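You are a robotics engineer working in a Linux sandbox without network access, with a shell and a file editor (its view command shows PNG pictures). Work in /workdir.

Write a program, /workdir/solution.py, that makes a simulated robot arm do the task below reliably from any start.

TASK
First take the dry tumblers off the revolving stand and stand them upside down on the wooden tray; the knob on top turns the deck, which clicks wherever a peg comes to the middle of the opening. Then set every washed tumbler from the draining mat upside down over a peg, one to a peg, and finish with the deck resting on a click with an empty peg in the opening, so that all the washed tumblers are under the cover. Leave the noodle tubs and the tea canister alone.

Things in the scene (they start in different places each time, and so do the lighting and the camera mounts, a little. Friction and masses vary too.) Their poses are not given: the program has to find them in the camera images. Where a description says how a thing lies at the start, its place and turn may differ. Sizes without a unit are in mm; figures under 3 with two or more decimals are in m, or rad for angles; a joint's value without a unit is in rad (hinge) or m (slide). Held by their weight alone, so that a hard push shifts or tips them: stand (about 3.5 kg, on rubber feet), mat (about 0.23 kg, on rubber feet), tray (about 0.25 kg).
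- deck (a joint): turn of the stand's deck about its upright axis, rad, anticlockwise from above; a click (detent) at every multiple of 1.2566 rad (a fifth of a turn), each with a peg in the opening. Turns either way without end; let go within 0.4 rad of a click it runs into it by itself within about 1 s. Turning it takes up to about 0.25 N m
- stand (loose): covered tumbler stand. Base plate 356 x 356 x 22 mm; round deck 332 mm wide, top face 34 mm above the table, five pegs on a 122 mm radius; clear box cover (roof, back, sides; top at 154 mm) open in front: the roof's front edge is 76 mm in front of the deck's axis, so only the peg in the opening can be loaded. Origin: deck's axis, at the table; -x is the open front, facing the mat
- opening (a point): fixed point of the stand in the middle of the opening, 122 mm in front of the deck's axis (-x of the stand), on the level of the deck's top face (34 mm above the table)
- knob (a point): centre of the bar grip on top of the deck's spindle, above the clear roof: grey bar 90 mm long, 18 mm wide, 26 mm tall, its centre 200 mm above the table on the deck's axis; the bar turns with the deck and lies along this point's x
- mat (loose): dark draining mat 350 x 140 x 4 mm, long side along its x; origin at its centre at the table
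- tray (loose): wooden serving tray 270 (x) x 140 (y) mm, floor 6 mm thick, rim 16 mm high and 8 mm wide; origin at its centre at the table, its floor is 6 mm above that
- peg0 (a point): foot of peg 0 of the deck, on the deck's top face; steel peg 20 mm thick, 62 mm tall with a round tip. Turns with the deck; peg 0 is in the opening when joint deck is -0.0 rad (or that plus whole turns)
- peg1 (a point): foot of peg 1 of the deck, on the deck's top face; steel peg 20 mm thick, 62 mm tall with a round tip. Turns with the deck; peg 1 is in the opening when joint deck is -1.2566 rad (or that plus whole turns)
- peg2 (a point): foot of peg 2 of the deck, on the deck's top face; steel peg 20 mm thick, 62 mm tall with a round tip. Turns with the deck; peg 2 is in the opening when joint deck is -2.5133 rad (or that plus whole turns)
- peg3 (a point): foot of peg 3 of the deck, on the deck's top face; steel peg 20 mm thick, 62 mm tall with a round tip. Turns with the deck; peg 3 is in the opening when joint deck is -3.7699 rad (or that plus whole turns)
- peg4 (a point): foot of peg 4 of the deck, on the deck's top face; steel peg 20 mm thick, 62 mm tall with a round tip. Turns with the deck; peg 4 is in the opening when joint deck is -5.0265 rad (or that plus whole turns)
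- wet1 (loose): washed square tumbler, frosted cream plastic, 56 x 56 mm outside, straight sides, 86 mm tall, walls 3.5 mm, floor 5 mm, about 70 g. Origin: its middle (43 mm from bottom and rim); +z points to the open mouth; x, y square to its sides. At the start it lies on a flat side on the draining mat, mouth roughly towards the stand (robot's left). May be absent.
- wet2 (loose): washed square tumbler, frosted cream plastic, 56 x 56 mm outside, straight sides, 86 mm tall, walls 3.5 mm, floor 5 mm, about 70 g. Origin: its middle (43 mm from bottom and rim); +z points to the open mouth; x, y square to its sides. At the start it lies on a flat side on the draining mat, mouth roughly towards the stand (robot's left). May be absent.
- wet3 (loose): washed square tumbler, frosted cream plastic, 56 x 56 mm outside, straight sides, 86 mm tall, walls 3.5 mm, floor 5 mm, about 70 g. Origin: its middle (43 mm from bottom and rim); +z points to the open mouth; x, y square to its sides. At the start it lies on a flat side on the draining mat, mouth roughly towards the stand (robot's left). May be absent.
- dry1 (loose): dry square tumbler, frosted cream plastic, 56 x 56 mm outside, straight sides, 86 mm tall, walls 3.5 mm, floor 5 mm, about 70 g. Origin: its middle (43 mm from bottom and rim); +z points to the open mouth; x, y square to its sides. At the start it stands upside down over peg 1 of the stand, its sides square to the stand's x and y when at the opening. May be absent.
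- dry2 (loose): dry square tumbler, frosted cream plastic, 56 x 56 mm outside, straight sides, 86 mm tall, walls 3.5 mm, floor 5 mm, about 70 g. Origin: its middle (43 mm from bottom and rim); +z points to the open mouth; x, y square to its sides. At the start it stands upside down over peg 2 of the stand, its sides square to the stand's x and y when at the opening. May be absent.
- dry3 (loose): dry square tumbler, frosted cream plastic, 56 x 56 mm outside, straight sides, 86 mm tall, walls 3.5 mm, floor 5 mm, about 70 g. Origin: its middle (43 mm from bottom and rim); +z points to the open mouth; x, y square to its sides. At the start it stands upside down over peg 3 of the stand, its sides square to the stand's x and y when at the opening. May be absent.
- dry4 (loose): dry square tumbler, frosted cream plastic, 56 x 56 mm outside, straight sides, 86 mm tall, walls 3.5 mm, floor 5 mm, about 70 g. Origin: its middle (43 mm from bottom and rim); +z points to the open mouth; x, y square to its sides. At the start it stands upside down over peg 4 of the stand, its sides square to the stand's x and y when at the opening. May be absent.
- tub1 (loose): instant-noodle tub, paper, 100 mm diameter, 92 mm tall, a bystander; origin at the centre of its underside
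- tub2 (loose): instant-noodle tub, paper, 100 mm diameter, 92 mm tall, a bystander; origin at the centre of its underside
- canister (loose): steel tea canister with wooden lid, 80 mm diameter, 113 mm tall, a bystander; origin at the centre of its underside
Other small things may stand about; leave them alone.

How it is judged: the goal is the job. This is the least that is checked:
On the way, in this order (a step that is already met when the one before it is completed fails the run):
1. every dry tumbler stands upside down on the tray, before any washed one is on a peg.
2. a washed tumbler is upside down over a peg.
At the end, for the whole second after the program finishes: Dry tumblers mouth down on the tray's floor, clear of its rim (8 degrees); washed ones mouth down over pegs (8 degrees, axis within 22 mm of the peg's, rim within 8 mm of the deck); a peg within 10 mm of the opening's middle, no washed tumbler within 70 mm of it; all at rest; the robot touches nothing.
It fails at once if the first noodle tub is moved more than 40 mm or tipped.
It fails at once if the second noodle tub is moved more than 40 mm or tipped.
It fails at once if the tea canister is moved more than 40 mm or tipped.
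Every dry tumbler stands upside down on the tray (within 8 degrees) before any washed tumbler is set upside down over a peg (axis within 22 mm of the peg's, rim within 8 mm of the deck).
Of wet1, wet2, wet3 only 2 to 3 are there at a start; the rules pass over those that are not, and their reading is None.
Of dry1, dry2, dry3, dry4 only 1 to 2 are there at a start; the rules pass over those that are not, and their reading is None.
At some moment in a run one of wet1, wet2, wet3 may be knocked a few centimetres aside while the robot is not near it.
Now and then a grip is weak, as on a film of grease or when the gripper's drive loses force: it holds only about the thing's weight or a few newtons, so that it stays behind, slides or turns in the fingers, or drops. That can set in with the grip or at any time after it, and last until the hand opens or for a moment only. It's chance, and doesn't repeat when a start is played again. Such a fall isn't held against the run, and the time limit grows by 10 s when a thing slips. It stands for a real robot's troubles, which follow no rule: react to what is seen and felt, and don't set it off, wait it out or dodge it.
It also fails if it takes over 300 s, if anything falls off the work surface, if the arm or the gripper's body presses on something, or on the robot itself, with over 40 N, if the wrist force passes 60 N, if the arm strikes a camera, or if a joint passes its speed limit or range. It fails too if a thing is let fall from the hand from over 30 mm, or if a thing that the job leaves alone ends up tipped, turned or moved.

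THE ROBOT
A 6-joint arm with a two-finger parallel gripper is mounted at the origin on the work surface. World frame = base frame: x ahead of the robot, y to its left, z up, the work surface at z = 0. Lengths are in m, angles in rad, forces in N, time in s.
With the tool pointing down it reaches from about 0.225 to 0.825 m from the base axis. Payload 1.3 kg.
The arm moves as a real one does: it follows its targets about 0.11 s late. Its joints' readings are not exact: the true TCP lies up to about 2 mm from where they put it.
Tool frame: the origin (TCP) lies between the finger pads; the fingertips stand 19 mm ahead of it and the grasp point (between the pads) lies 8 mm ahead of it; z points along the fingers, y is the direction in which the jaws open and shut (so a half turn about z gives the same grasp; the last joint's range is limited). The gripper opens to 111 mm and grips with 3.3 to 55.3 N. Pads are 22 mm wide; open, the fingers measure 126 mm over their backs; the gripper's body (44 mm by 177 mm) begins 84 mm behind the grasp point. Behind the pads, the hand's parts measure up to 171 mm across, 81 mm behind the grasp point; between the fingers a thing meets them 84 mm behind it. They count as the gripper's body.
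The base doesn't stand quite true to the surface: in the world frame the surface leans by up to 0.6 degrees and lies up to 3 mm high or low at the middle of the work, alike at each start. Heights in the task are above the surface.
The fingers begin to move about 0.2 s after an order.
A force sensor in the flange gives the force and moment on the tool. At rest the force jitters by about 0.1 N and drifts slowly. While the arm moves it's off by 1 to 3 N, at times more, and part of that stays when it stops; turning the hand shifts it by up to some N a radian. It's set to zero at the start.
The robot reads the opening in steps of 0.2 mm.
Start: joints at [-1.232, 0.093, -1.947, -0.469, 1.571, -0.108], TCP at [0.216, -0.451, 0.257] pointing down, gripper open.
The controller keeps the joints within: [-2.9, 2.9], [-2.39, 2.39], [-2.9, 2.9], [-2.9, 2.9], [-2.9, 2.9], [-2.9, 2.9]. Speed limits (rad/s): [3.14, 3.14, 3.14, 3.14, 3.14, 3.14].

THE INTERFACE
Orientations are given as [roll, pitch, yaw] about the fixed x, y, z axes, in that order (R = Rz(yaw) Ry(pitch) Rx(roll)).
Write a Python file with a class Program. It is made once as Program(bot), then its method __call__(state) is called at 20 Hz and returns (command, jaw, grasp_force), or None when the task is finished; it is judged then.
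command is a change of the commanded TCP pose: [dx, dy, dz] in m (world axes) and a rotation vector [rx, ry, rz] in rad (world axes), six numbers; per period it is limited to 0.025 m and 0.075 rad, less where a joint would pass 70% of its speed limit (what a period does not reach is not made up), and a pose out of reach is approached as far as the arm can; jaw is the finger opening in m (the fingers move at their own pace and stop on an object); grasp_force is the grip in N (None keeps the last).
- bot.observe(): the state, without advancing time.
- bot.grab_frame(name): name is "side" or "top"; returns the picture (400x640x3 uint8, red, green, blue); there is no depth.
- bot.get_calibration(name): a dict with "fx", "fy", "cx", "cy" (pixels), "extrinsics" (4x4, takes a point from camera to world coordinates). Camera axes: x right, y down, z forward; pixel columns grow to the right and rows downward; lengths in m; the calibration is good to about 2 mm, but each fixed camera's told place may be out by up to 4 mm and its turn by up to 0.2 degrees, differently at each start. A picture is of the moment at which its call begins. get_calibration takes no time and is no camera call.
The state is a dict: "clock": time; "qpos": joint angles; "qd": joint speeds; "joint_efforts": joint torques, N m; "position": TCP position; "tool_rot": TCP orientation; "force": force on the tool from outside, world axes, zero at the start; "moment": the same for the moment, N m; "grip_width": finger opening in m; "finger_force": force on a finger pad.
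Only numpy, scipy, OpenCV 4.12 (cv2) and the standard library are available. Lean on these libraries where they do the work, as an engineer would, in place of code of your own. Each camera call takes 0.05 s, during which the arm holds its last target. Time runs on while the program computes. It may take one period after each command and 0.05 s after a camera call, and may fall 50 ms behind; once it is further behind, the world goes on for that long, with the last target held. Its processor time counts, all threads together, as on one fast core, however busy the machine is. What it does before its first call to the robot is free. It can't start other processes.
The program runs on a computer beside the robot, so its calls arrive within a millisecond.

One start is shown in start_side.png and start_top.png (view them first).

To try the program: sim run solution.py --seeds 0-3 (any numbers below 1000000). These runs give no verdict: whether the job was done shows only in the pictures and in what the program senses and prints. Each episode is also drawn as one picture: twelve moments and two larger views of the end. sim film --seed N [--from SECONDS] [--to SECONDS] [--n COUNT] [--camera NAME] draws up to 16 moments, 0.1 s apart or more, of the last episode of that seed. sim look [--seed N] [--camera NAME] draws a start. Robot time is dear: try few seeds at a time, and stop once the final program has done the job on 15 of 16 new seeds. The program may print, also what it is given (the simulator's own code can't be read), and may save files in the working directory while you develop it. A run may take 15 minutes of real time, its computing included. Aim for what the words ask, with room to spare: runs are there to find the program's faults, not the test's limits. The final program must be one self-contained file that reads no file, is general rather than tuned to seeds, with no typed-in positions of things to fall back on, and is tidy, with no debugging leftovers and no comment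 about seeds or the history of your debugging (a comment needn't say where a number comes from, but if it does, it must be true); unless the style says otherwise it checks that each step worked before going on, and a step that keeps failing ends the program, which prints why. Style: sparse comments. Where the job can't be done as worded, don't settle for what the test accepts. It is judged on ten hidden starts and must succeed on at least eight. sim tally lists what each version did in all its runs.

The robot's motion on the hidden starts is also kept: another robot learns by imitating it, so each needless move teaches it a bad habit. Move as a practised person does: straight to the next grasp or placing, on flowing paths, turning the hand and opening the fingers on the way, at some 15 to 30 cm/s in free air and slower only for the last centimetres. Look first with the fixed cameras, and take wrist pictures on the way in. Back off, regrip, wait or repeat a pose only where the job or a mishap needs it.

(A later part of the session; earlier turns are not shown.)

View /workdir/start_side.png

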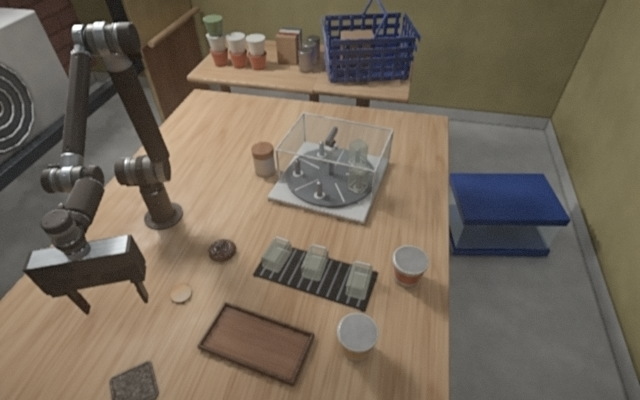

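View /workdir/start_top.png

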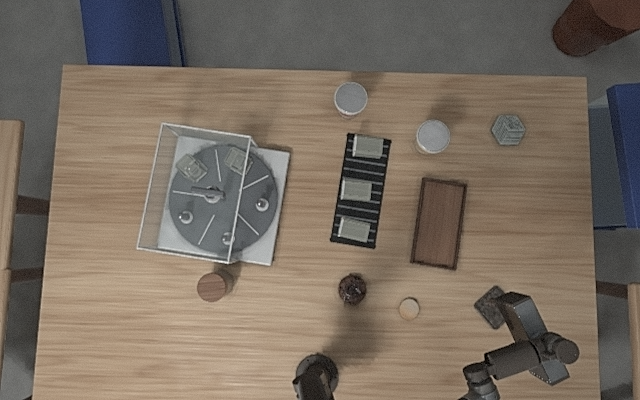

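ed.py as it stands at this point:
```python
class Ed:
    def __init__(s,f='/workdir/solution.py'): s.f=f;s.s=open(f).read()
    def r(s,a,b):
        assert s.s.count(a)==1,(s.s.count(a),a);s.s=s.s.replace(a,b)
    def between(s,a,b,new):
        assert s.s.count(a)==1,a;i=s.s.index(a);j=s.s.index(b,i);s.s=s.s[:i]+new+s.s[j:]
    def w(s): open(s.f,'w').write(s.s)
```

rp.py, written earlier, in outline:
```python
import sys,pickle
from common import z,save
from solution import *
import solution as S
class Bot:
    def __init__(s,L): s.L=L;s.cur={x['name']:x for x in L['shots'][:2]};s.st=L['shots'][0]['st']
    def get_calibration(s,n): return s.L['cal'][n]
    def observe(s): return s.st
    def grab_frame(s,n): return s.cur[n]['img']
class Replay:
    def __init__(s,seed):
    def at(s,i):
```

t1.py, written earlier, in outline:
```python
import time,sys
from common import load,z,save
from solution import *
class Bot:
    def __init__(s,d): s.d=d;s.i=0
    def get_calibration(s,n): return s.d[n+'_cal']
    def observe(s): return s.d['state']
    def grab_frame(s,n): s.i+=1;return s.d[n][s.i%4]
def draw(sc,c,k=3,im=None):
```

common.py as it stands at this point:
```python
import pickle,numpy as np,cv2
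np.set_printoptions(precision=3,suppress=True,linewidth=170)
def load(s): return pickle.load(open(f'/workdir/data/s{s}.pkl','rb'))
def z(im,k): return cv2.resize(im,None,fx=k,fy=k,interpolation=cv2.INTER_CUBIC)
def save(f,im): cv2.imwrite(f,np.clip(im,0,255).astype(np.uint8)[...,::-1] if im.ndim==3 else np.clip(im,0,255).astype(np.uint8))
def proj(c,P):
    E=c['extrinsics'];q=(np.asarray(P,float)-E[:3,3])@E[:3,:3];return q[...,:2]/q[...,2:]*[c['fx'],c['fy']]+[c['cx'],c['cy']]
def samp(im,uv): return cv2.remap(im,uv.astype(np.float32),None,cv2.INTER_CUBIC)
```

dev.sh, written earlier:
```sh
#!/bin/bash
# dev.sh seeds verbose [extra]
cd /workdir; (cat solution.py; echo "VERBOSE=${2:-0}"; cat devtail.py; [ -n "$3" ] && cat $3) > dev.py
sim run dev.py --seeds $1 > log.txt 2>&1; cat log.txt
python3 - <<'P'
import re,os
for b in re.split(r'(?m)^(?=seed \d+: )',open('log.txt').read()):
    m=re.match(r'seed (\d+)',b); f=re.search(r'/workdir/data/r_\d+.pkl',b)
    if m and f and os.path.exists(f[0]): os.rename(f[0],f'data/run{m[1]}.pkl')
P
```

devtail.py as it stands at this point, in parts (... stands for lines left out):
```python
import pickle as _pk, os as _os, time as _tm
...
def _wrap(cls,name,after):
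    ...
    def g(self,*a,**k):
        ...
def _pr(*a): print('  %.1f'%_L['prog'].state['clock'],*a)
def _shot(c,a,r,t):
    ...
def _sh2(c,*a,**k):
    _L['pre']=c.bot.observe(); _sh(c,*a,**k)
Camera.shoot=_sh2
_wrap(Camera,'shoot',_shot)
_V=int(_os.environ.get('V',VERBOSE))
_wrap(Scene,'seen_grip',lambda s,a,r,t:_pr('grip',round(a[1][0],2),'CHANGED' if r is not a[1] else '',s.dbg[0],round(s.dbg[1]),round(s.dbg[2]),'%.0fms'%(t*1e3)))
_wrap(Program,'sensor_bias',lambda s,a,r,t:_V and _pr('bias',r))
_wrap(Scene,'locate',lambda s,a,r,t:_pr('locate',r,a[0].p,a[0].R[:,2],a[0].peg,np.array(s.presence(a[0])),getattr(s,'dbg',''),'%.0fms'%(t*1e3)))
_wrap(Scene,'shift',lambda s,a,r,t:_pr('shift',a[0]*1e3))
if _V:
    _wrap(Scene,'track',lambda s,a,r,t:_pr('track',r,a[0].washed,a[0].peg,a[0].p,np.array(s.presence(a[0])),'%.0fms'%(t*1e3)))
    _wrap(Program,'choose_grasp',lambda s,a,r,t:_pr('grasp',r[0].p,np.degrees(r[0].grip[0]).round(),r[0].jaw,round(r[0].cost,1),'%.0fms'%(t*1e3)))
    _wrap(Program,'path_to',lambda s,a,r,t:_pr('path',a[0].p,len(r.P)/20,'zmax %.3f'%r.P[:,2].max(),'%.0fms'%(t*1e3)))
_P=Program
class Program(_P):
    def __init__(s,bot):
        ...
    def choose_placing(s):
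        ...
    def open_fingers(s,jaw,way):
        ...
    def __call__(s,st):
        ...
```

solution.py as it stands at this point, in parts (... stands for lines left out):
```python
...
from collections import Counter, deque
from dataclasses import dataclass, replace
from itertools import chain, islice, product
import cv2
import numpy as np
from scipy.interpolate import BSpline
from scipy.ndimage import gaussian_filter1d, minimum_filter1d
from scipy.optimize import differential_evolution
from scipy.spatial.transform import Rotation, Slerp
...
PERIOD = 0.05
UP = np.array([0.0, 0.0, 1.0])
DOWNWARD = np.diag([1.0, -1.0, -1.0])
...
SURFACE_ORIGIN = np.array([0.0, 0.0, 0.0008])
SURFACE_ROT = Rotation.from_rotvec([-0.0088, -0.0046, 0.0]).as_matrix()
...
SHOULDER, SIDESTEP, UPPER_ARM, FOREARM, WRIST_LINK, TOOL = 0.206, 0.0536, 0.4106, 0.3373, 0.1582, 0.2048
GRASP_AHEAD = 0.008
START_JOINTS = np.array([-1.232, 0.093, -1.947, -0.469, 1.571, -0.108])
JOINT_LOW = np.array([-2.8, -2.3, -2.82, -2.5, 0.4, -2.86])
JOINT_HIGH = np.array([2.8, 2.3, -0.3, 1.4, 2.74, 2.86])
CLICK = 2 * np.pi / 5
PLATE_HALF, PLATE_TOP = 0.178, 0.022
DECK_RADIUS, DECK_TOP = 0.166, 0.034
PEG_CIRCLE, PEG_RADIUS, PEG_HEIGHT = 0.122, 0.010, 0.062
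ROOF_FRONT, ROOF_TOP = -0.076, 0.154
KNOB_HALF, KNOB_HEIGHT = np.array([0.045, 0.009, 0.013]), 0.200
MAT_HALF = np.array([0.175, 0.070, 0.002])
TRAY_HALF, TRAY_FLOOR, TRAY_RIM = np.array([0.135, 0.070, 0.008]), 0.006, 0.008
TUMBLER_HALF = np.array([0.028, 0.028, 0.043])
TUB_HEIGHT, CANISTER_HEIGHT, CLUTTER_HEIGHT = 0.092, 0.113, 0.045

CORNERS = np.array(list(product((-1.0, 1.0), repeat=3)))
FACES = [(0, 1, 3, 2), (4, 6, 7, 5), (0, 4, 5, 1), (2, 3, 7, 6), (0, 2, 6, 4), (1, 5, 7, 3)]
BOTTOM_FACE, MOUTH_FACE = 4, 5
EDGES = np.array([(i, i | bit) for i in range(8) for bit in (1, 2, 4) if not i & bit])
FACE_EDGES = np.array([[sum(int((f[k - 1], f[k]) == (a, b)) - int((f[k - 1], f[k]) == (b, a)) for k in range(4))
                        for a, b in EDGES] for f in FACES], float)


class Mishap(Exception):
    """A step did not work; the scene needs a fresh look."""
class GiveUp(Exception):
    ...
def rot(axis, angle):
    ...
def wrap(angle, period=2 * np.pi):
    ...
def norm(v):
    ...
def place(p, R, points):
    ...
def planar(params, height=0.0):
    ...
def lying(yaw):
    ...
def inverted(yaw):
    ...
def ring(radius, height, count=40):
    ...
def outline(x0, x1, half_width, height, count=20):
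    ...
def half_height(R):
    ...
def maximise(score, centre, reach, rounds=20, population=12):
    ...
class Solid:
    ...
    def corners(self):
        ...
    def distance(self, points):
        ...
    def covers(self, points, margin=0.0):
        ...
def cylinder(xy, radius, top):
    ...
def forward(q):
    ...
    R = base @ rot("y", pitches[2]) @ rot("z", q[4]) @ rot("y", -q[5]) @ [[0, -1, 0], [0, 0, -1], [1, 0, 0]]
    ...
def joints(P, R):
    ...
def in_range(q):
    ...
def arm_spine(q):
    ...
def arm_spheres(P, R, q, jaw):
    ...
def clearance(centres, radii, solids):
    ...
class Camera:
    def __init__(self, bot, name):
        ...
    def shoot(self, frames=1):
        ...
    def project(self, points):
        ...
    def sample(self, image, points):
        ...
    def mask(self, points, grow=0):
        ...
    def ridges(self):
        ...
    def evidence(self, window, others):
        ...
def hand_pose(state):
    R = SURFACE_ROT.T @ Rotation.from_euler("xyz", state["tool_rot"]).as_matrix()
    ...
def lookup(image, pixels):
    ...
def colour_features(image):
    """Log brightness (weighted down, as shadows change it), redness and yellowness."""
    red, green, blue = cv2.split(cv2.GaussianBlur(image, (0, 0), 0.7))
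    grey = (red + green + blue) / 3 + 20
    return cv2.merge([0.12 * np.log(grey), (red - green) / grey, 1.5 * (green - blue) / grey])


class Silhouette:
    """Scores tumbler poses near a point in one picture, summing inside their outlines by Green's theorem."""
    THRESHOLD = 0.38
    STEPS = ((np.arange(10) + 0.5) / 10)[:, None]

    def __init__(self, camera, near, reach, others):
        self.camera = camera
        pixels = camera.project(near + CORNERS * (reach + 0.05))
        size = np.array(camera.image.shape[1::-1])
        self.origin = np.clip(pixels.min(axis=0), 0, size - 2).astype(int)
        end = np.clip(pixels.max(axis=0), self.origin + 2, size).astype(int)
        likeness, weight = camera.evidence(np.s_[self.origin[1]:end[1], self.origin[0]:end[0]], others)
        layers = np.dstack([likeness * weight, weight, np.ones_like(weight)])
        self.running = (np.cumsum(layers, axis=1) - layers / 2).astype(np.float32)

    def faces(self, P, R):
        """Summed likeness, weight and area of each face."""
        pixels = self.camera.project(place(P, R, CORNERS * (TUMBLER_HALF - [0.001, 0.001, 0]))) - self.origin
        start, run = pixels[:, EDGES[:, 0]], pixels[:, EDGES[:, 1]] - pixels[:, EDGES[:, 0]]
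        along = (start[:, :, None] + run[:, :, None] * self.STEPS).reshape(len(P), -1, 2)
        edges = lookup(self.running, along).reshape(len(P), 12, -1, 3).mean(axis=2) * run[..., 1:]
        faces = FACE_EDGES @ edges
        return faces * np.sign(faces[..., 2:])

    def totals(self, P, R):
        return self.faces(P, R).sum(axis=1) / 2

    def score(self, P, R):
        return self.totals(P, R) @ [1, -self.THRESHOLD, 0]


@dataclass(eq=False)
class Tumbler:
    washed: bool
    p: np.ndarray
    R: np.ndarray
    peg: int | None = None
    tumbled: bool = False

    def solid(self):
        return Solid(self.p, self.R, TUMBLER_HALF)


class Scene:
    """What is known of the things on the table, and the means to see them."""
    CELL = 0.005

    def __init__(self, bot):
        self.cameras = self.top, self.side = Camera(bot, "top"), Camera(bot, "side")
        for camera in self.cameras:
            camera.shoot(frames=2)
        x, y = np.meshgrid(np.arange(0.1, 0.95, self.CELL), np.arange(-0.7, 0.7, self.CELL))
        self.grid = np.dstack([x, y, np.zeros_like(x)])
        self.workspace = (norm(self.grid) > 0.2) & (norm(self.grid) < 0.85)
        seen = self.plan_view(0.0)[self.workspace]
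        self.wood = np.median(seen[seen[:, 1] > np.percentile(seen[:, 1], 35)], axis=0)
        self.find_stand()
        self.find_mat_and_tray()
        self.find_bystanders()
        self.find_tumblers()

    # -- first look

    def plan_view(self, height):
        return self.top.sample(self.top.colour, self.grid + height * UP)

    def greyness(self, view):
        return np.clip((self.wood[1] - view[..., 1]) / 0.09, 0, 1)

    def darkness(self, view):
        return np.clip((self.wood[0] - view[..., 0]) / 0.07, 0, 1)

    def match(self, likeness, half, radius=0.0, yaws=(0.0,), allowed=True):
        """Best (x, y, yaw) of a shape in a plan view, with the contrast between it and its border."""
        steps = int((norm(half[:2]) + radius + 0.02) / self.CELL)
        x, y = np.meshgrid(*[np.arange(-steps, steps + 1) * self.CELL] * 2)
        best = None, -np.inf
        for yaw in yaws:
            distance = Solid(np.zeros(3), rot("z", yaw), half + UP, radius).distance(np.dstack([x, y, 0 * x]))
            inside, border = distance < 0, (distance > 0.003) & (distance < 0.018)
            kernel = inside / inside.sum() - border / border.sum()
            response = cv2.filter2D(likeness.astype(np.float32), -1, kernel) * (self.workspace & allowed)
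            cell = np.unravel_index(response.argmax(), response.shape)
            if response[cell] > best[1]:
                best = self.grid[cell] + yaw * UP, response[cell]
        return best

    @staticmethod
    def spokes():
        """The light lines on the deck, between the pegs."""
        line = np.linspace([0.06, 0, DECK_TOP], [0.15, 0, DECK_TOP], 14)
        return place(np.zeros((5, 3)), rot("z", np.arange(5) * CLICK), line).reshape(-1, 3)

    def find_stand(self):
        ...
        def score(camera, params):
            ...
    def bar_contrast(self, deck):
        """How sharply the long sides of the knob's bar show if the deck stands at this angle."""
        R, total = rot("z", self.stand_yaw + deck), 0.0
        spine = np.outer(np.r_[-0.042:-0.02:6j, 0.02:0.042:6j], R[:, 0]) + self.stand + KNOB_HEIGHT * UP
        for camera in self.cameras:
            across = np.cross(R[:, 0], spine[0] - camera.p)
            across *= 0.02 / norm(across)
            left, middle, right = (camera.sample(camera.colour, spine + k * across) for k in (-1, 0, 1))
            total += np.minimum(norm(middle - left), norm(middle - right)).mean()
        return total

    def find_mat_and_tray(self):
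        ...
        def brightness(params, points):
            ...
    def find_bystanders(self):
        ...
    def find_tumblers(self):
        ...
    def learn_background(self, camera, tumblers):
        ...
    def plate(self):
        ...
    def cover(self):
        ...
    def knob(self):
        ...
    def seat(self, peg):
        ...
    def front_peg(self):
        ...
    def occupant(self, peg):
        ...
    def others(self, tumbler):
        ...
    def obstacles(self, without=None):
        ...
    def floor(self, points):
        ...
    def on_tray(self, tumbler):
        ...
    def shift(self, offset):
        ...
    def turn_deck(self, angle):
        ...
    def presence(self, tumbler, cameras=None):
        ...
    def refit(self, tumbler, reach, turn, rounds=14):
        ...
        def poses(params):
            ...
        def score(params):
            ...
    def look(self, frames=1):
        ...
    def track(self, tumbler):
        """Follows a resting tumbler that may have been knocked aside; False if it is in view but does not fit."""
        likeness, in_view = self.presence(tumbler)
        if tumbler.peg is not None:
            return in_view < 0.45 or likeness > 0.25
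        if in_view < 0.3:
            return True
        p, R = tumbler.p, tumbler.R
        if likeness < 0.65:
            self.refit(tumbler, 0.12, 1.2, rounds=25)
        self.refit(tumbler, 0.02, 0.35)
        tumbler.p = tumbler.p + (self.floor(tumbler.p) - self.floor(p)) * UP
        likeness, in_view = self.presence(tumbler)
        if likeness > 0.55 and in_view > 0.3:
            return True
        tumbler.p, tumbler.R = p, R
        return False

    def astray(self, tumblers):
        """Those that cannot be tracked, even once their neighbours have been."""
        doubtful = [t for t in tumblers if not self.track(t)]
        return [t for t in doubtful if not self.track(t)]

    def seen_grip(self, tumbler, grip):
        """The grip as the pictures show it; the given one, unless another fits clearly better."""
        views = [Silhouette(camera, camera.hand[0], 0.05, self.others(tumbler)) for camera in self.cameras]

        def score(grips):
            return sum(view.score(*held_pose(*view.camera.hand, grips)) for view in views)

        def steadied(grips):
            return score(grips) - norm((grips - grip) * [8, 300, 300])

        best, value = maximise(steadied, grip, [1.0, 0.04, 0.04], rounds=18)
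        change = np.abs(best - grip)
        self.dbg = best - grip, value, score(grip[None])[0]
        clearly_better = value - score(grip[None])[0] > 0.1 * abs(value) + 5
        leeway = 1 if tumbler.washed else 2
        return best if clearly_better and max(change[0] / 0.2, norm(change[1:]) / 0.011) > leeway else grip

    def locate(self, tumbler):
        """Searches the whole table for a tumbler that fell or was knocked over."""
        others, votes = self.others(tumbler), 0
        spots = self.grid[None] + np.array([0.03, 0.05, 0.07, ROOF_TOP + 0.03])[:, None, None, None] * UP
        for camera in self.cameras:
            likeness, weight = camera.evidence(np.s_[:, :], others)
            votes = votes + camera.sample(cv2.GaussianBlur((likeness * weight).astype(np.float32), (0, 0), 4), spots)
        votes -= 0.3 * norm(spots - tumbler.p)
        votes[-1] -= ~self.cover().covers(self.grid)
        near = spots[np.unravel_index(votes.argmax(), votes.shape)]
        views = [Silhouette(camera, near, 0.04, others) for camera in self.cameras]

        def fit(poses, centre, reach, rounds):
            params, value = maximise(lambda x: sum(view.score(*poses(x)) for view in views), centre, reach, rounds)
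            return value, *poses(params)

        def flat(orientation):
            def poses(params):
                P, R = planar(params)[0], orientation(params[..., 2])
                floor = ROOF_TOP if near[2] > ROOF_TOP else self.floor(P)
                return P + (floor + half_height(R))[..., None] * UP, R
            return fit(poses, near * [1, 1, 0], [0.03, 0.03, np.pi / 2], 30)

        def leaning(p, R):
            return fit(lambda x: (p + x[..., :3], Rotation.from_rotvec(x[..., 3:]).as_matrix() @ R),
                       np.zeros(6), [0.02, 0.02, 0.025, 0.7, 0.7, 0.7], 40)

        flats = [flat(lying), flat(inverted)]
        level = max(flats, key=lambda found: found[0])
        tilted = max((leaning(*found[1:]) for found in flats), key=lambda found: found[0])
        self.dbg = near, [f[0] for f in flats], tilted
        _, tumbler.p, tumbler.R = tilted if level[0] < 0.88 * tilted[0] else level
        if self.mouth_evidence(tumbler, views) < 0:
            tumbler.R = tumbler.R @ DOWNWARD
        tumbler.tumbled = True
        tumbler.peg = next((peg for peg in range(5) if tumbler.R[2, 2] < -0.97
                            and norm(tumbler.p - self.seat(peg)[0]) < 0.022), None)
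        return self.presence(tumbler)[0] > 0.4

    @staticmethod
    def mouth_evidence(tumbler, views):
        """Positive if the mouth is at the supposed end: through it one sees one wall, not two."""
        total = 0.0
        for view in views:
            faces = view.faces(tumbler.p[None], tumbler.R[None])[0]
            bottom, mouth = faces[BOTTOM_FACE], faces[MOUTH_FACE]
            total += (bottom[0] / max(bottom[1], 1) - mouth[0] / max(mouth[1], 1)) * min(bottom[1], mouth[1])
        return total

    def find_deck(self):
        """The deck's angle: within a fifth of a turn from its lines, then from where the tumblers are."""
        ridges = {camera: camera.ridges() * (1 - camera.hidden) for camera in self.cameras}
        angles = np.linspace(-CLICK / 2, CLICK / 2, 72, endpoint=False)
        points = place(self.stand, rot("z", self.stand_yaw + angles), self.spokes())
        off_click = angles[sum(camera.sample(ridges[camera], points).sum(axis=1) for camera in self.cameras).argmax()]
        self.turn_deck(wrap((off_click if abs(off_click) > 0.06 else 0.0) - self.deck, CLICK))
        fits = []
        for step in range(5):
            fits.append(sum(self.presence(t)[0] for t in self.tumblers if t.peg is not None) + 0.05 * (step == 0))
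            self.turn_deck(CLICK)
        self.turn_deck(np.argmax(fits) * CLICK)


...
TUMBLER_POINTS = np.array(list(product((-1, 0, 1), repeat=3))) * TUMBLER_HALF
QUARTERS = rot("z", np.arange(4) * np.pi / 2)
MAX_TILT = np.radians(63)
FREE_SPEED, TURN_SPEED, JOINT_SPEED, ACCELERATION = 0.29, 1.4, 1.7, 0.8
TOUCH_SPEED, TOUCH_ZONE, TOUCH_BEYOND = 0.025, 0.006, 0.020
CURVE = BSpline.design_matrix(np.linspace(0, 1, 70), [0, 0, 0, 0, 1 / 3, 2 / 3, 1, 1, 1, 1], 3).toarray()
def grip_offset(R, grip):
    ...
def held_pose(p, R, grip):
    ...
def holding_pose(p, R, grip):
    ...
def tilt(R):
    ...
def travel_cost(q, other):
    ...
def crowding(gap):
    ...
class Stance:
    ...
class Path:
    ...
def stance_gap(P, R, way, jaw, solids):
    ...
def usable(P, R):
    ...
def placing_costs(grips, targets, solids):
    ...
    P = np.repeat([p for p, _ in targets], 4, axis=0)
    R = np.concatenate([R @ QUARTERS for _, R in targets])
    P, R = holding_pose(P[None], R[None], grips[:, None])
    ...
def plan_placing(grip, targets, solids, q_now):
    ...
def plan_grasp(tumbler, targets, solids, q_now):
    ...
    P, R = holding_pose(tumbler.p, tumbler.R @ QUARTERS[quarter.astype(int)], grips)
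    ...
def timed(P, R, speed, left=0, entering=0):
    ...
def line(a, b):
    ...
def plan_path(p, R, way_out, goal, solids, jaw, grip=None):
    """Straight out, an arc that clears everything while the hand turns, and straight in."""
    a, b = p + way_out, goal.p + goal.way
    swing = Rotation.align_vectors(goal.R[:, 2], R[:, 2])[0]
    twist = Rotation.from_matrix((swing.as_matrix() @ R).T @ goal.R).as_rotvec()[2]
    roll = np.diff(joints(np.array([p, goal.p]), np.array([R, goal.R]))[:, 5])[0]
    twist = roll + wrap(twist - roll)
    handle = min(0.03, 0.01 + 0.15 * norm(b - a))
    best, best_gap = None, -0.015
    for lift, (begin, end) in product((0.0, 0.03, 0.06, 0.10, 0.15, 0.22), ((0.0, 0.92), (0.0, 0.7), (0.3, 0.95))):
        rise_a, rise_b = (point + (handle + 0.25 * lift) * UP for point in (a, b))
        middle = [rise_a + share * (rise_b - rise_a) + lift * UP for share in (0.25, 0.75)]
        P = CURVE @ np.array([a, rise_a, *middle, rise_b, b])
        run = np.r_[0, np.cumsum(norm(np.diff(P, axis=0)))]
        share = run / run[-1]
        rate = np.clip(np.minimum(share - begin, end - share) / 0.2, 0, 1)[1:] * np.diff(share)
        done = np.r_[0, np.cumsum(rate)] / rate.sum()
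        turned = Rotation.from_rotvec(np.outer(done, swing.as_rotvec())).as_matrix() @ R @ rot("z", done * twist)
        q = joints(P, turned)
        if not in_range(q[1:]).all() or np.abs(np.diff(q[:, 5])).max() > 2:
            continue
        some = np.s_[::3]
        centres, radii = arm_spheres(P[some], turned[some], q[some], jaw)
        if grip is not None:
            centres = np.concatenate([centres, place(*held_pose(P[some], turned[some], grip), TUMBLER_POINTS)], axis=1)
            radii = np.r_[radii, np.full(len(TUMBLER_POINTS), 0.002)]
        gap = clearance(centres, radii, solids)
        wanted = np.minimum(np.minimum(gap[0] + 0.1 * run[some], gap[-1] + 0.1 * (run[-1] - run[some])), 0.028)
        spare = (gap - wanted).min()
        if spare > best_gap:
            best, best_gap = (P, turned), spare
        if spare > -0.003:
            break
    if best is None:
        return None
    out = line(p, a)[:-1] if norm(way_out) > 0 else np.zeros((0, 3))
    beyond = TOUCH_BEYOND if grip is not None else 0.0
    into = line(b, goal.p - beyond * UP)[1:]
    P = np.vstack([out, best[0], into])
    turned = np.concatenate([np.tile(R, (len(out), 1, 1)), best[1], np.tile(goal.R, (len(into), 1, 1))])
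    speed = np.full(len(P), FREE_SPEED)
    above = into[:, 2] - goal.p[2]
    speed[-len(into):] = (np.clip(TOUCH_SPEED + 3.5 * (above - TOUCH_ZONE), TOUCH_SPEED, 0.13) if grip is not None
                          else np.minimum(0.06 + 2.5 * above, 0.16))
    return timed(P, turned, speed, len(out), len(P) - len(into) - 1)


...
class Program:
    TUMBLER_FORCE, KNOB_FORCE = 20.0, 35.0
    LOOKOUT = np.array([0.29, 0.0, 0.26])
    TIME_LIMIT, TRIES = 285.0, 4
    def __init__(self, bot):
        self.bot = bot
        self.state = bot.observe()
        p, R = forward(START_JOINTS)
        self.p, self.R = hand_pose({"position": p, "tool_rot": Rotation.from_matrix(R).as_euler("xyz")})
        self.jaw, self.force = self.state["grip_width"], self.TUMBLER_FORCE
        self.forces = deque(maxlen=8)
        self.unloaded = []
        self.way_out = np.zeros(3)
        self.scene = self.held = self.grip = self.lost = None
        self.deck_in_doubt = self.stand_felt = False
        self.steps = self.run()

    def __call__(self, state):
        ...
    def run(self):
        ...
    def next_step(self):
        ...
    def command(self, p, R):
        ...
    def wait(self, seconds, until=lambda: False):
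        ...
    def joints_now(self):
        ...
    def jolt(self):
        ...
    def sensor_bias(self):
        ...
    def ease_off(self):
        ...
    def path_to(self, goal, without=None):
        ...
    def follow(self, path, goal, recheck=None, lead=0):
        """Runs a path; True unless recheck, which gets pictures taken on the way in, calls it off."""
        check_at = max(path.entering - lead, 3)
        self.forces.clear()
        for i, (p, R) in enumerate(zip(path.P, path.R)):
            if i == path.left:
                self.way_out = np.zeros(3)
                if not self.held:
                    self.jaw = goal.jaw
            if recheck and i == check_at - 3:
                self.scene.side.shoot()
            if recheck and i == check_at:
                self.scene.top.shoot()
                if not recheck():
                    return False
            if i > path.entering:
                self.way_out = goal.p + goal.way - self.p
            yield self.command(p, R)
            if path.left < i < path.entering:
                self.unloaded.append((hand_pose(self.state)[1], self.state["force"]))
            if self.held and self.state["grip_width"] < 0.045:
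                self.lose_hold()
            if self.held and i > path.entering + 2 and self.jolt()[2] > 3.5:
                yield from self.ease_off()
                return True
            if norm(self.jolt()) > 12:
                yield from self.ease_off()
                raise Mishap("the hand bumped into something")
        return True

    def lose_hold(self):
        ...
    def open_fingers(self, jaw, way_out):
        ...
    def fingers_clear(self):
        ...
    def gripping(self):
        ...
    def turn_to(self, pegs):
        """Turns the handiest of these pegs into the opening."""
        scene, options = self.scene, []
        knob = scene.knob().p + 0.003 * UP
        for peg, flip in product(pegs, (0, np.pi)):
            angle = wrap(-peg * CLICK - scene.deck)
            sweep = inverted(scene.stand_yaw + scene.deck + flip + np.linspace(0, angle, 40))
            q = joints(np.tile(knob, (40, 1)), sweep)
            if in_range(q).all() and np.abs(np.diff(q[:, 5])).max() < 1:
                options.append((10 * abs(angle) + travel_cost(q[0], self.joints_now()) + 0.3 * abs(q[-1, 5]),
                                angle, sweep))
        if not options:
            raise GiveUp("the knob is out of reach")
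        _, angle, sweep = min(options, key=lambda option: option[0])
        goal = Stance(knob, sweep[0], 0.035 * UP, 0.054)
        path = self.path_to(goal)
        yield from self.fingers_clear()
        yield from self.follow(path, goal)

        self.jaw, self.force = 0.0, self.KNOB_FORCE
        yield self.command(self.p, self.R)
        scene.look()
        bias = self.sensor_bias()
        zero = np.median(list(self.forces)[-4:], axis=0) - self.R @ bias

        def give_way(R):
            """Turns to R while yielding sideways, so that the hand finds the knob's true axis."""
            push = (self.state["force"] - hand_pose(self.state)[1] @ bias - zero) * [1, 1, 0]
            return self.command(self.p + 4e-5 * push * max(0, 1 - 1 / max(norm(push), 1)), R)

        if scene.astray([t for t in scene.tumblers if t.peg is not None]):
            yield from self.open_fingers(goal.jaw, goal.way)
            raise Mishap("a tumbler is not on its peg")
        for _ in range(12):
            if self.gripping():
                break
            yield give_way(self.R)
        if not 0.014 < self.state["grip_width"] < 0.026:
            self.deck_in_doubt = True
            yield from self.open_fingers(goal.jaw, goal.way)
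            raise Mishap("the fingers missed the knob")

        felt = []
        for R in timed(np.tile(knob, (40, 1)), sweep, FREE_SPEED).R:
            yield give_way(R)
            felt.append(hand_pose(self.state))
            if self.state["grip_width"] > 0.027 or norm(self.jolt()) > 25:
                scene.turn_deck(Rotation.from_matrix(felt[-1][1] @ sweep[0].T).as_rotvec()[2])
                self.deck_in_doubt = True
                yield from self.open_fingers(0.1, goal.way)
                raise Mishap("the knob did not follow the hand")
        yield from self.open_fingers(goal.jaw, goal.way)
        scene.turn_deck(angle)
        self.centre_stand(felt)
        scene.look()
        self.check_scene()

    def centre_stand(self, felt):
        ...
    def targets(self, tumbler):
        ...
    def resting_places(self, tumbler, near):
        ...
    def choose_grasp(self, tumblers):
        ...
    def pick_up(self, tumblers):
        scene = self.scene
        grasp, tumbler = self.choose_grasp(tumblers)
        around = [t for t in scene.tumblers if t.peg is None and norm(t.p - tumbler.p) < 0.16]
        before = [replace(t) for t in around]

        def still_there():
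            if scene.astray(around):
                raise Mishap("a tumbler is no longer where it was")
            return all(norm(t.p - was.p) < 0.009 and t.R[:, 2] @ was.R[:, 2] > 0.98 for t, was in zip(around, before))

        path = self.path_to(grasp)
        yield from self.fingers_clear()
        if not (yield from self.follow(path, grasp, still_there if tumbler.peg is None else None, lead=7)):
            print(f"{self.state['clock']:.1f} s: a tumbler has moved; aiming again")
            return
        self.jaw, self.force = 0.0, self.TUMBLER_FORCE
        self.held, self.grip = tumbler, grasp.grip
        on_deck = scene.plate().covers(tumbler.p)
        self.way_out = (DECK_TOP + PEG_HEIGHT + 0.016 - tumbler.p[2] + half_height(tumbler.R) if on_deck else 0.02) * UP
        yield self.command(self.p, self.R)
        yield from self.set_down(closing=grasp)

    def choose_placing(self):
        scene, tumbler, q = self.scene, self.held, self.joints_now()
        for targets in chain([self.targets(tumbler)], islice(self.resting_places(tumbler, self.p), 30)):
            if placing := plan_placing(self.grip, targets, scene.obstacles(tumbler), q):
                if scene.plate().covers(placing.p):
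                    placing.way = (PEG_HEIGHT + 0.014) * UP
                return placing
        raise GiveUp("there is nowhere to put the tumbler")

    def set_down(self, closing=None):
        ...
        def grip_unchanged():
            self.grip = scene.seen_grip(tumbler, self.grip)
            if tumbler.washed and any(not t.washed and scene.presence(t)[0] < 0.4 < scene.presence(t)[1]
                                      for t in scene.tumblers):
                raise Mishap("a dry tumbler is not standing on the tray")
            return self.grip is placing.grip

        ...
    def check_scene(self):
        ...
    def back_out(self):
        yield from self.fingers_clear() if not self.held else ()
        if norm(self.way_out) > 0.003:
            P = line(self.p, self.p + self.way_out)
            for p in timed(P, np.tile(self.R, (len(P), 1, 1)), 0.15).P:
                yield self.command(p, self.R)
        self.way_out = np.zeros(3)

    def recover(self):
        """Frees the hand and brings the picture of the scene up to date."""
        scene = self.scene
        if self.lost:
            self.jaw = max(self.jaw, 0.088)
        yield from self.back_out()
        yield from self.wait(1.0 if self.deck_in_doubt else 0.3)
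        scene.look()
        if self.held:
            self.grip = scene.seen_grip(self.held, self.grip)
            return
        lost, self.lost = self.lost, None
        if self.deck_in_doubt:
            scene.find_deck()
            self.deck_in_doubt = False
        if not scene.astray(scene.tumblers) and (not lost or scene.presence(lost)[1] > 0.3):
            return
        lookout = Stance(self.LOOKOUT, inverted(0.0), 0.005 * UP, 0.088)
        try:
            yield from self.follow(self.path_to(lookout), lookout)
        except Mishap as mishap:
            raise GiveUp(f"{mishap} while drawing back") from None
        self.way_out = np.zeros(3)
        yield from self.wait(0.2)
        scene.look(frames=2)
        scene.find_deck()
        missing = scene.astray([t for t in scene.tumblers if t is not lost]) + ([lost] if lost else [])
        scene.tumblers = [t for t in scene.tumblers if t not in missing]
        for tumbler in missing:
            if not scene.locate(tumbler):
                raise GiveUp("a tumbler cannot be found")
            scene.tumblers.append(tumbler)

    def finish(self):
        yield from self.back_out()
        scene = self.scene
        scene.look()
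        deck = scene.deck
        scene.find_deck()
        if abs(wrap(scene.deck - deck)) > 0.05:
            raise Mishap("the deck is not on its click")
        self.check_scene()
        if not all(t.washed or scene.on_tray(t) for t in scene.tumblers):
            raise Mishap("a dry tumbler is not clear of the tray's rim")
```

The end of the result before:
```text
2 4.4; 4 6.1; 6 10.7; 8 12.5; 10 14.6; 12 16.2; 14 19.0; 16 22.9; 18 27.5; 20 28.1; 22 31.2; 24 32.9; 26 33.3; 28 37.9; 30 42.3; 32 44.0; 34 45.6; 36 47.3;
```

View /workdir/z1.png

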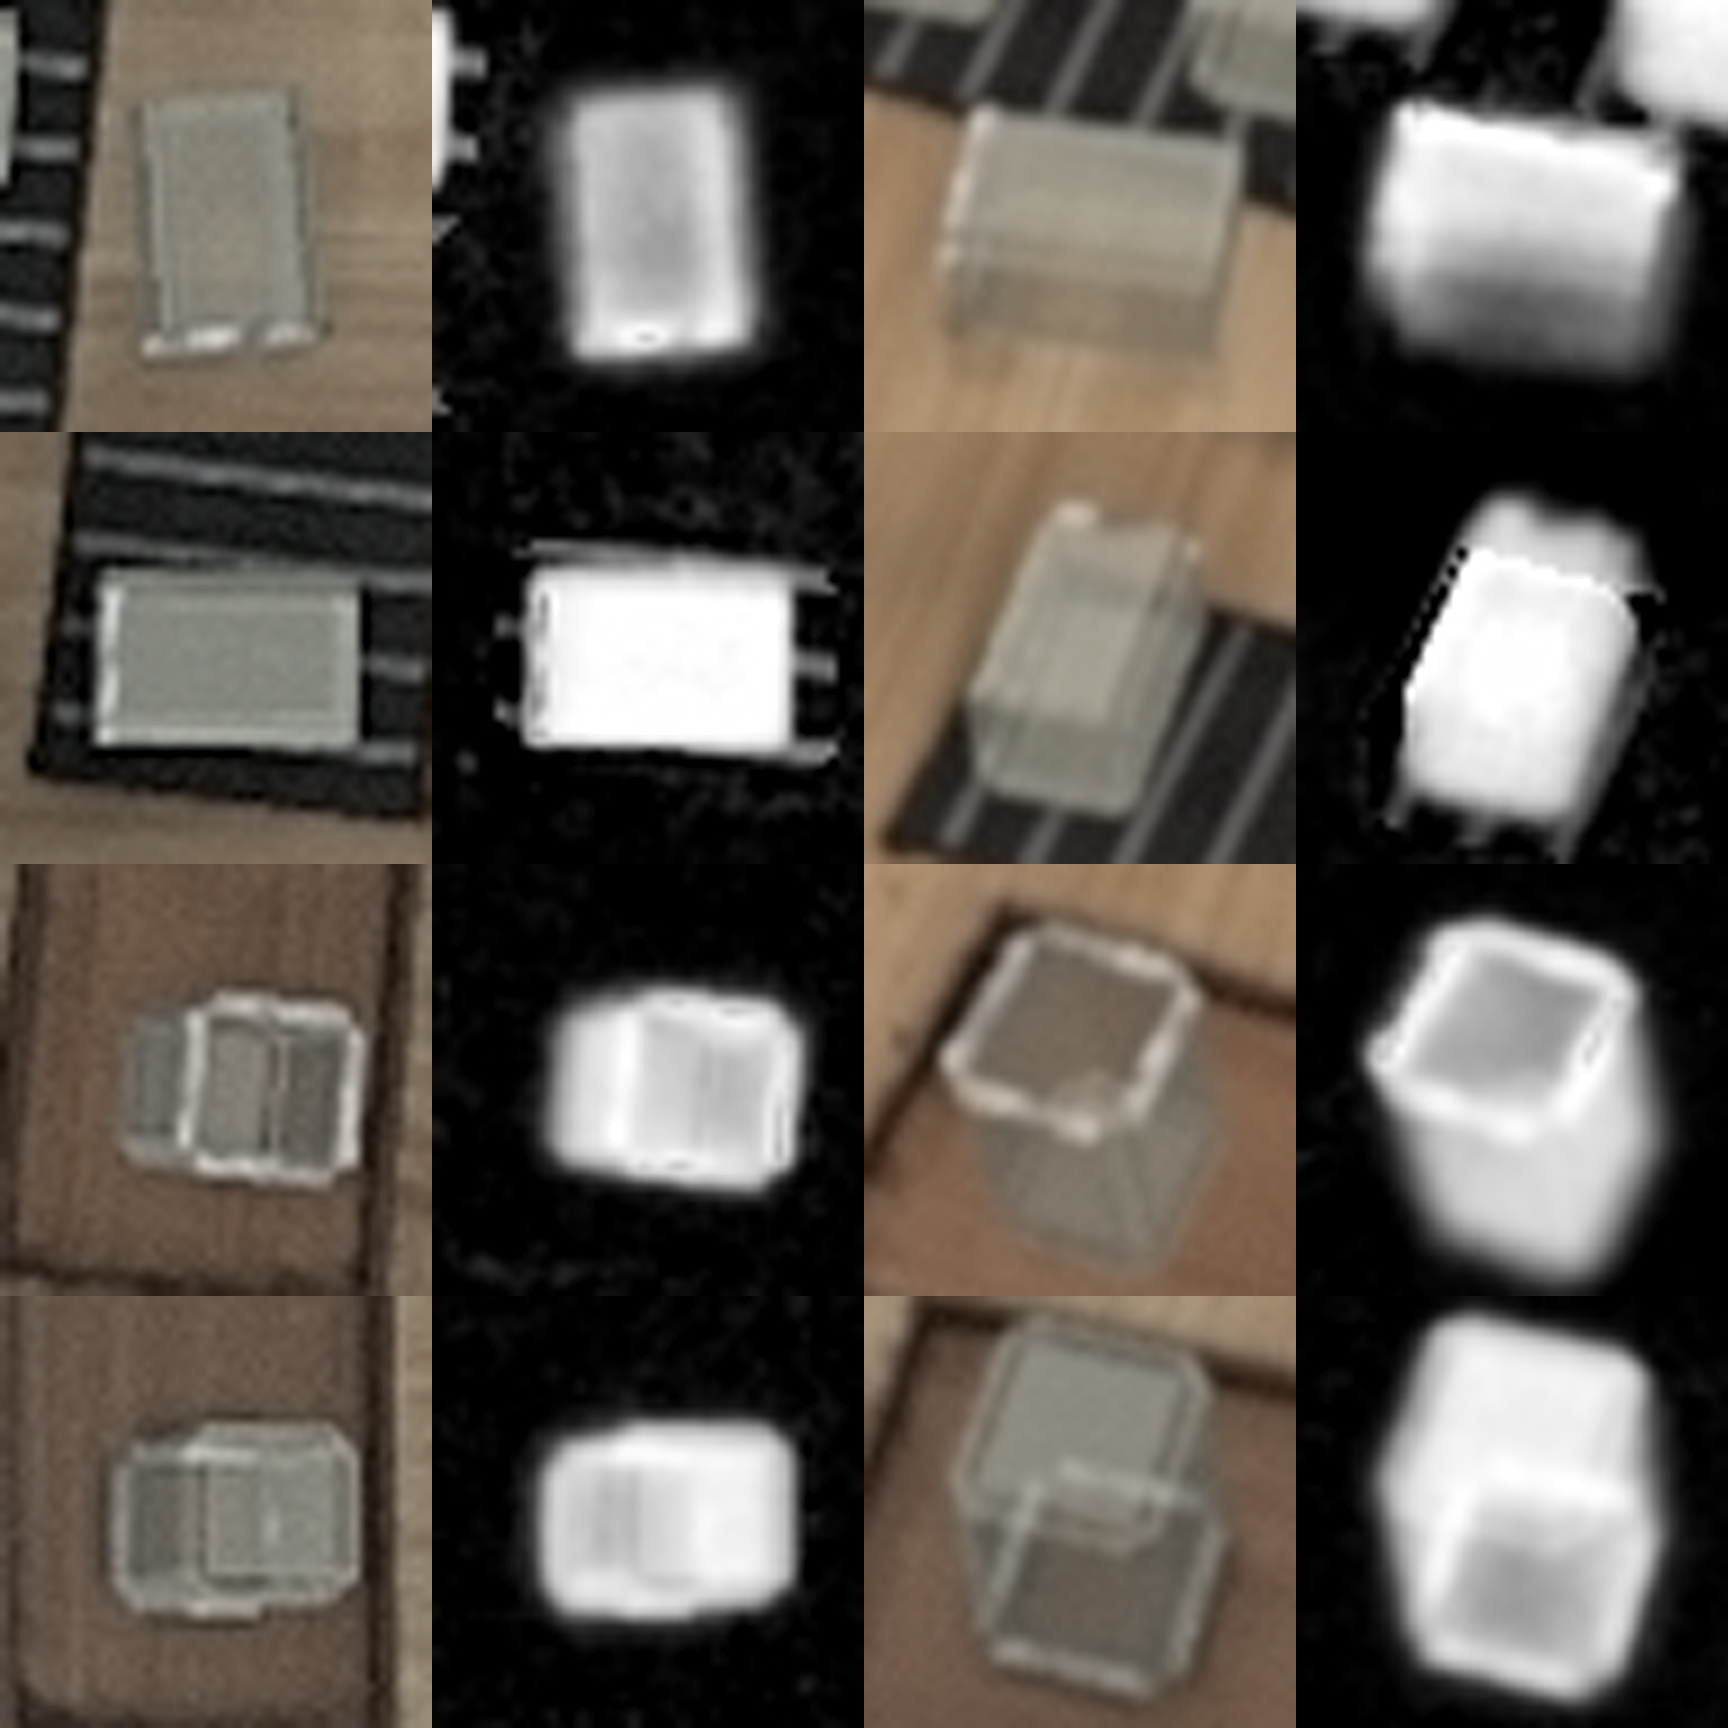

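```bash
cd /workdir; python3 - <<'E'
from ed import Ed
e=Ed()
e.between("    @staticmethod\n    def mouth_evidence","    def find_deck",'''    def mouth_evidence(self, tumbler):
        """Positive if the mouth is at the supposed end: its lip shows as a thin bright line."""
        ends = np.array([[outline(-half, half, half, sign * height, 8)
                          for half, height in product((0.024, 0.027), (0.038, 0.041, 0.044))] for sign in (1, -1)])
        points, total = place(tumbler.p, tumbler.R, ends.reshape(-1, 3)), 0.0
        for camera in self.cameras:
            grey = cv2.GaussianBlur(camera.image.mean(axis=2), (0, 0), 0.6)
            lines = cv2.morphologyEx(grey, cv2.MORPH_TOPHAT, np.ones((4, 4))) * (1 - camera.hidden)
            mouth, bottom = camera.sample(lines, points).reshape(2, 6, -1).max(axis=1).mean(axis=1)
            total += mouth - bottom
        return total

''')
e.r("self.mouth_evidence(tumbler, views) < 0","self.mouth_evidence(tumbler) < 0")
e.r("BOTTOM_FACE, MOUTH_FACE = 4, 5\n","")
e.between("    def faces(self, P, R):","    def score(self, P, R)",'''    def totals(self, P, R):
        """Summed likeness, weight and area inside the outline, which the six faces cover twice."""
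        pixels = self.camera.project(place(P, R, CORNERS * (TUMBLER_HALF - [0.001, 0.001, 0]))) - self.origin
        start, run = pixels[:, EDGES[:, 0]], pixels[:, EDGES[:, 1]] - pixels[:, EDGES[:, 0]]
        along = (start[:, :, None] + run[:, :, None] * self.STEPS).reshape(len(P), -1, 2)
        edges = lookup(self.running, along).reshape(len(P), 12, -1, 3).mean(axis=2) * run[..., 1:]
        faces = FACE_EDGES @ edges
        return (faces * np.sign(faces[..., 2:])).sum(axis=1) / 2

''')
e.w()
E
cat > t2.py <<'E'
from rp import *
import t1
from common import load
for s in range(12):
    sc=Scene(t1.Bot(load(s)));print(s,np.array([sc.mouth_evidence(t) for t in sc.tumblers]))
for s in (1,3,4,902):
    r=Replay(s);r.at(len(r.shots)-2)
    for t in r.sc.tumblers:
        if t.peg is None: r.sc.track(t)
    print(s,[(t.washed,t.peg,round(float(r.sc.mouth_evidence(t)),1)) for t in r.sc.tumblers])
r.at(10);t=Tumbler(False,np.array([.46,-.07,.1]),np.eye(3));r.sc.tumblers=[x for x in r.sc.tumblers if x.washed];r.sc.locate(t);print(t,r.sc.mouth_evidence(t))
E
python3 t2.py
```

```text
0 [34.658 47.436 46.639 -5.574  3.517]
1 [52.014 64.713 22.071 18.662]
2 [44.147 45.669  4.875]
3 [32.097 42.912 29.813 -0.138]
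4 [57.077 49.785  4.444]
5 [62.163 65.65  58.992 16.616]
6 [41.235 51.644 10.428 13.612]
7 [46.556 33.307 48.196 -1.845  9.665]
8 [50.341 42.169 -0.72 ]
9 [39.398 50.515 30.409 16.393]
10 [28.429 16.701  9.187]
11 [61.089 52.087 -1.573 11.501]
1 [(True, 3, 6.6), (True, 4, -2.4), (False, None, 27.6), (False, None, 26.0)]
3 [(True, 0, 4.7), (True, 1, 8.4), (True, 4, 9.9), (False, None, 13.3)]
4 [(True, 1, 3.4), (True, 0, 2.5), (False, None, 16.9)]
902 [(True, 0, -4.3), (True, None, 51.8), (False, None, -64.7)]
Tumbler(washed=False, p=array([ 0.524, -0.161,  0.028]), R=array([[ 0.   ,  0.065, -0.998],
       [ 0.   , -0.998, -0.065],
       [-1.   ,  0.   , -0.   ]]), peg=None, tumbled=True) 34.638893
```

```bash
cd /workdir; python3 - <<'E'
from ed import Ed
e=Ed()
e.r('''        if likeness > 0.55 and in_view > 0.3:
            return True
''','''        if likeness > 0.55 and in_view > 0.3:
            if in_view > 0.8 and self.mouth_evidence(tumbler) < -20:
                tumbler.R = tumbler.R @ DOWNWARD
            return True
''')
e.r('''            total += mouth - bottom
        return total
''','''            total += mouth - bottom
        # A lip that faces down shows only dimly through the walls.
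        return total - 15 * tumbler.R[2, 2]
''')
e.r('''            left, middle, right = (camera.sample(camera.colour, spine + k * across) for k in (-1, 0, 1))
            total += np.minimum(norm(middle - left), norm(middle - right)).mean()''','''            left, middle, right = (camera.sample(camera.colour, spine + k * across) for k in (-1, 0, 1))
            in_view = camera.sample(camera.hidden, spine) == 0
            total += np.mean(np.minimum(norm(middle - left), norm(middle - right)) * in_view)''')
e.r('''then from where the tumblers are."""''','''then from the tumblers and the knob."""''')
e.r('''            fits.append(sum(self.presence(t)[0] for t in self.tumblers if t.peg is not None) + 0.05 * (step == 0))''','''            loaded = sum(self.presence(t)[0] for t in self.tumblers if t.peg is not None)
            fits.append(loaded + 4 * self.bar_contrast(self.deck) + 0.05 * (step == 0))''')
e.r("    handle = min(0.03, 0.01 + 0.15 * norm(b - a))","    handle = min(0.03, 0.002 + 0.25 * norm((b - a)[:2]))")
e.between("            if i == path.left:","            if recheck and i == check_at - 3",'''            if i == path.left and not self.held:
                self.jaw = goal.jaw
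''')
e.between("            if i > path.entering:","            if path.left < i",'''            yield self.command(p, R)
            self.way_out = path.P[np.clip(i, path.left, path.entering)] - p
            if self.held:
                self.held.p, self.held.R = held_pose(p, R, self.grip)
''')
e.r("        self.scene = self.held = self.grip = self.lost = None","        self.scene = self.held = self.grip = self.lost = self.picked_from = None")
e.r("        self.held, self.grip = tumbler, grasp.grip\n","        self.held, self.grip, self.picked_from = tumbler, grasp.grip, replace(tumbler)\n        tumbler.peg = None\n")
e.r('''        yield from self.fingers_clear()
        yield from self.follow(path, goal)
''','''        yield from self.fingers_clear()
        self.deck_in_doubt = True
        yield from self.follow(path, goal)
''')
e.s=e.s.replace("            self.deck_in_doubt = True\n            yield from self.open","            yield from self.open").replace("                self.deck_in_doubt = True\n","")
e.r("        scene.turn_deck(angle)\n","        scene.turn_deck(angle)\n        self.deck_in_doubt = False\n")
e.r('''            if tumbler.washed and any(not t.washed and scene.presence(t)[0] < 0.4 < scene.presence(t)[1]
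                                      for t in scene.tumblers):
                raise Mishap("a dry tumbler is not standing on the tray")
''','''            if tumbler.washed and scene.plate().covers(placing.p) and not scene.dry_ones_stand():
                raise Mishap("a dry tumbler is not standing on the tray")
''')
e.r('''    def seen_grip(self''','''    def dry_ones_stand(self):
        """A quick check that the dry tumblers are on the tray, mouth down."""
        sightings = [(t, *self.presence(t)) for t in self.tumblers if not t.washed]
        return all(self.on_tray(t) and (in_view < 0.4 or likeness > 0.5 and self.mouth_evidence(t) > -20)
                   for t, likeness, in_view in sightings)

    def seen_grip(self''')
e.r('''        for targets in chain([self.targets(tumbler)], islice(self.resting_places(tumbler, self.p), 30)):''','''        its_turn = not tumbler.washed or all(t.washed or scene.on_tray(t) for t in scene.tumblers)
        for targets in chain([self.targets(tumbler)] * its_turn, islice(self.resting_places(tumbler, self.p), 30)):''')
e.between("    def recover(self):","    def finish",'''    def recover(self):
        """Frees the hand and brings the picture of the scene up to date."""
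        scene = self.scene
        lost, self.lost = self.lost, None
        if lost:
            self.jaw = max(self.jaw, 0.088)
        yield from self.back_out()
        yield from self.wait(1.0 if self.deck_in_doubt else 0.25)
        scene.look()
        if self.deck_in_doubt:
            scene.find_deck()
            self.deck_in_doubt = False
        if self.held:
            self.grip = scene.seen_grip(self.held, self.grip)
            if scene.astray([t for t in scene.tumblers if not t.washed and t is not self.held]):
                yield from self.survey()
            return
        if lost:
            origin = self.picked_from
            last_held = replace(lost)
            lost.p, lost.R, lost.peg = origin.p, origin.R, origin.peg
            likeness, in_view = scene.presence(lost)
            if likeness < 0.6 or in_view < 0.3:
                lost.p, lost.peg = last_held.p, None
                yield from self.survey(lost)
        if scene.astray(scene.tumblers):
            yield from self.survey()

    def survey(self, lost=None):
        """Draws the arm back out of the cameras' way and searches for whatever is not in its place."""
        scene = self.scene
        lookout = Stance(self.LOOKOUT, inverted(0.0), 0.005 * UP, 0.088)
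        if lost:
            scene.tumblers.remove(lost)
        try:
            yield from self.follow(self.path_to(lookout, without=self.held), lookout)
        except Mishap as mishap:
            raise GiveUp(f"{mishap} while drawing back") from None
        self.way_out = np.zeros(3)
        yield from self.wait(0.2)
        scene.look(frames=2)
        scene.find_deck()
        missing = scene.astray([t for t in scene.tumblers if t is not self.held])
        scene.tumblers = [t for t in scene.tumblers if t not in missing]
        for tumbler in missing + ([lost] if lost else []):
            if not scene.locate(tumbler):
                raise GiveUp("a tumbler cannot be found")
            scene.tumblers.append(tumbler)

''')
e.w()
e=Ed('/workdir/devtail.py')
e.r("a[0].peg,np.array(s.presence(a[0])),getattr(s,'dbg',''),","a[0].peg,np.array(s.presence(a[0])),'mouth %.0f'%s.mouth_evidence(a[0]),np.array(s.dbg[1]+[s.dbg[2][0]]).round(),")
e.w()
E
cat > sab.py <<'E'
# test faults: n-th carry -> (seconds after the grip, seconds loose)
_S=dict(n=0,was=False,t0=0,until=-1)
def SABOTAGE(s,r):
    if 'plan' not in _S:
        g=np.random.default_rng(int(s.scene.mat.p[0]*1e4)//20+SALT)
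        _S['plan']={int(k):(g.uniform(0.2,3.4),g.choice([.55,.9,.9])) for k in (g.choice([1,2]),g.choice([3,4]),6)}
    PLAN=_S['plan']
    t=s.state['clock']; held=s.held is not None
    if held and not _S['was']: _S.update(n=_S['n']+1,t0=t,fired=False)
    _S['was']=held
    if held and _S['n'] in PLAN and not _S['fired'] and t-_S['t0']>PLAN[_S['n']][0]:
        _S.update(fired=True,until=t+PLAN[_S['n']][1]); _pr('LOOSEN',s.held.washed,s.p,np.array(PLAN[_S['n']]))
    return (r[0],0.0585,r[2]) if t<_S['until'] else r
SALT=0
E
./dev.sh 5-8 0 sab.py | grep -v "shift \|peaks"
```

```text
seed 5: ran (14.65 s, 2.8 s of it while the program computed)
  printed:
      10.0 LOOSEN False [0.532 0.03  0.173] [1.366 0.55 ]
      10.8 grip 0.0 CHANGED [-0.153  0.03  -0.035] 6 -65 16ms
    10.8 s: the tumbler has shifted in the fingers
      11.1 grip -0.15 CHANGED [-0.242 -0.016 -0.04 ] 48 -64 16ms
    Stopped: there is nowhere to put the tumbler.
    /workdir/data/r_23722.pkl
seed 6: ran (79.48 s, 1.93 s of it while the program computed)
  printed:
      11.8 grip 0.0  [ 0.042 -0.001  0.006] 66 58 16ms
      13.6 release short -0.1
      22.3 LOOSEN False [0.513 0.167 0.106] [0.618 0.9  ]
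    23.6 s: the tumbler is not between the fingers
      27.3 locate True [0.501 0.159 0.077] [ 0.  0. -1.] 3 [0.704 1.   ] mouth 23 [272. 333. 335.] 200ms
      32.5 grip 0.0  [-0.031 -0.002  0.007] 142 132 20ms
      34.4 release short -0.1
      40.0 LOOSEN True [0.476 0.104 0.161] [2.087 0.55 ]
    40.9 s: the tumbler is not between the fingers
      44.0 locate True [0.342 0.08  0.028] [0.707 0.707 0.   ] None [0.631 0.999] mouth 36 [302. 193. 306.] 211ms
      50.9 grip -0.79  [-0.076 -0.004  0.004] 205 201 16ms
      52.3 release short 0.6
      60.8 LOOSEN True [0.353 0.064 0.067] [1.062 0.9  ]
      61.3 grip -1.7 CHANGED [-0.015 -0.009  0.037] 130 84 16ms
    61.3 s: the tumbler has shifted in the fingers
      61.6 grip -1.72  [-0.011 -0.002 -0.006] 140 130 16ms
    62.1 s: the tumbler is not between the fingers
      65.2 locate True [0.357 0.059 0.028] [-0.075  0.997 -0.   ] None [0.669 0.999] mouth 21 [328. 248. 331.] 212ms
      71.3 grip -0.79  [-0.143 -0.003  0.   ] 180 177 16ms
      72.8 release short 0.4
    Done: dry tumblers on the tray, washed ones under the cover.
    /workdir/data/r_23724.pkl
seed 7: ran (35.66 s, 1.06 s of it while the program computed)
  printed:
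      11.4 grip 0.0  [-0.082  0.002  0.008] 94 83 16ms
      11.7 LOOSEN False [ 0.5   -0.255  0.127] [2.755 0.9  ]
      12.7 release short 19.3
      23.2 grip 0.0  [ 0.1   -0.001 -0.001] 30 29 20ms
      25.1 release short -0.1
    29.2 s: the tumbler is not between the fingers
      33.2 LOOSEN False [ 0.477 -0.392  0.053] [0.333 0.55 ]
      33.5 grip 0.13 CHANGED [0.998 0.    0.021] 416 341 16ms
    33.5 s: the tumbler has shifted in the fingers
      34.1 grip 1.13  [0.667 0.002 0.025] 439 398 16ms
    Stopped: there is nowhere to put the tumbler.
    /workdir/data/r_23726.pkl
seed 8: ran (38.52 s, 0.62 s of it while the program computed)
  printed:
      11.1 grip 0.0  [-0.062  0.     0.001] 17 13 16ms
      11.5 LOOSEN False [ 0.4   -0.296  0.125] [2.755 0.9  ]
      12.4 release short 19.4
      18.9 grip -0.65  [-0.09  -0.005  0.002] 244 238 16ms
      20.2 release short 4.5
      31.2 grip 0.79  [0.028 0.007 0.006] 252 248 16ms
      32.4 release short 5.7
    Done: dry tumblers on the tray, washed ones under the cover.
    /workdir/data/r_23728.pkl
seed 5 drawn, picture: /workdir/pics/film_25_5.png
seed 6 drawn, picture: /workdir/pics/film_25_6.png
seed 7 drawn, picture: /workdir/pics/film_25_7.png
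seed 8 drawn, picture: /workdir/pics/film_25_8.png
4 run
```

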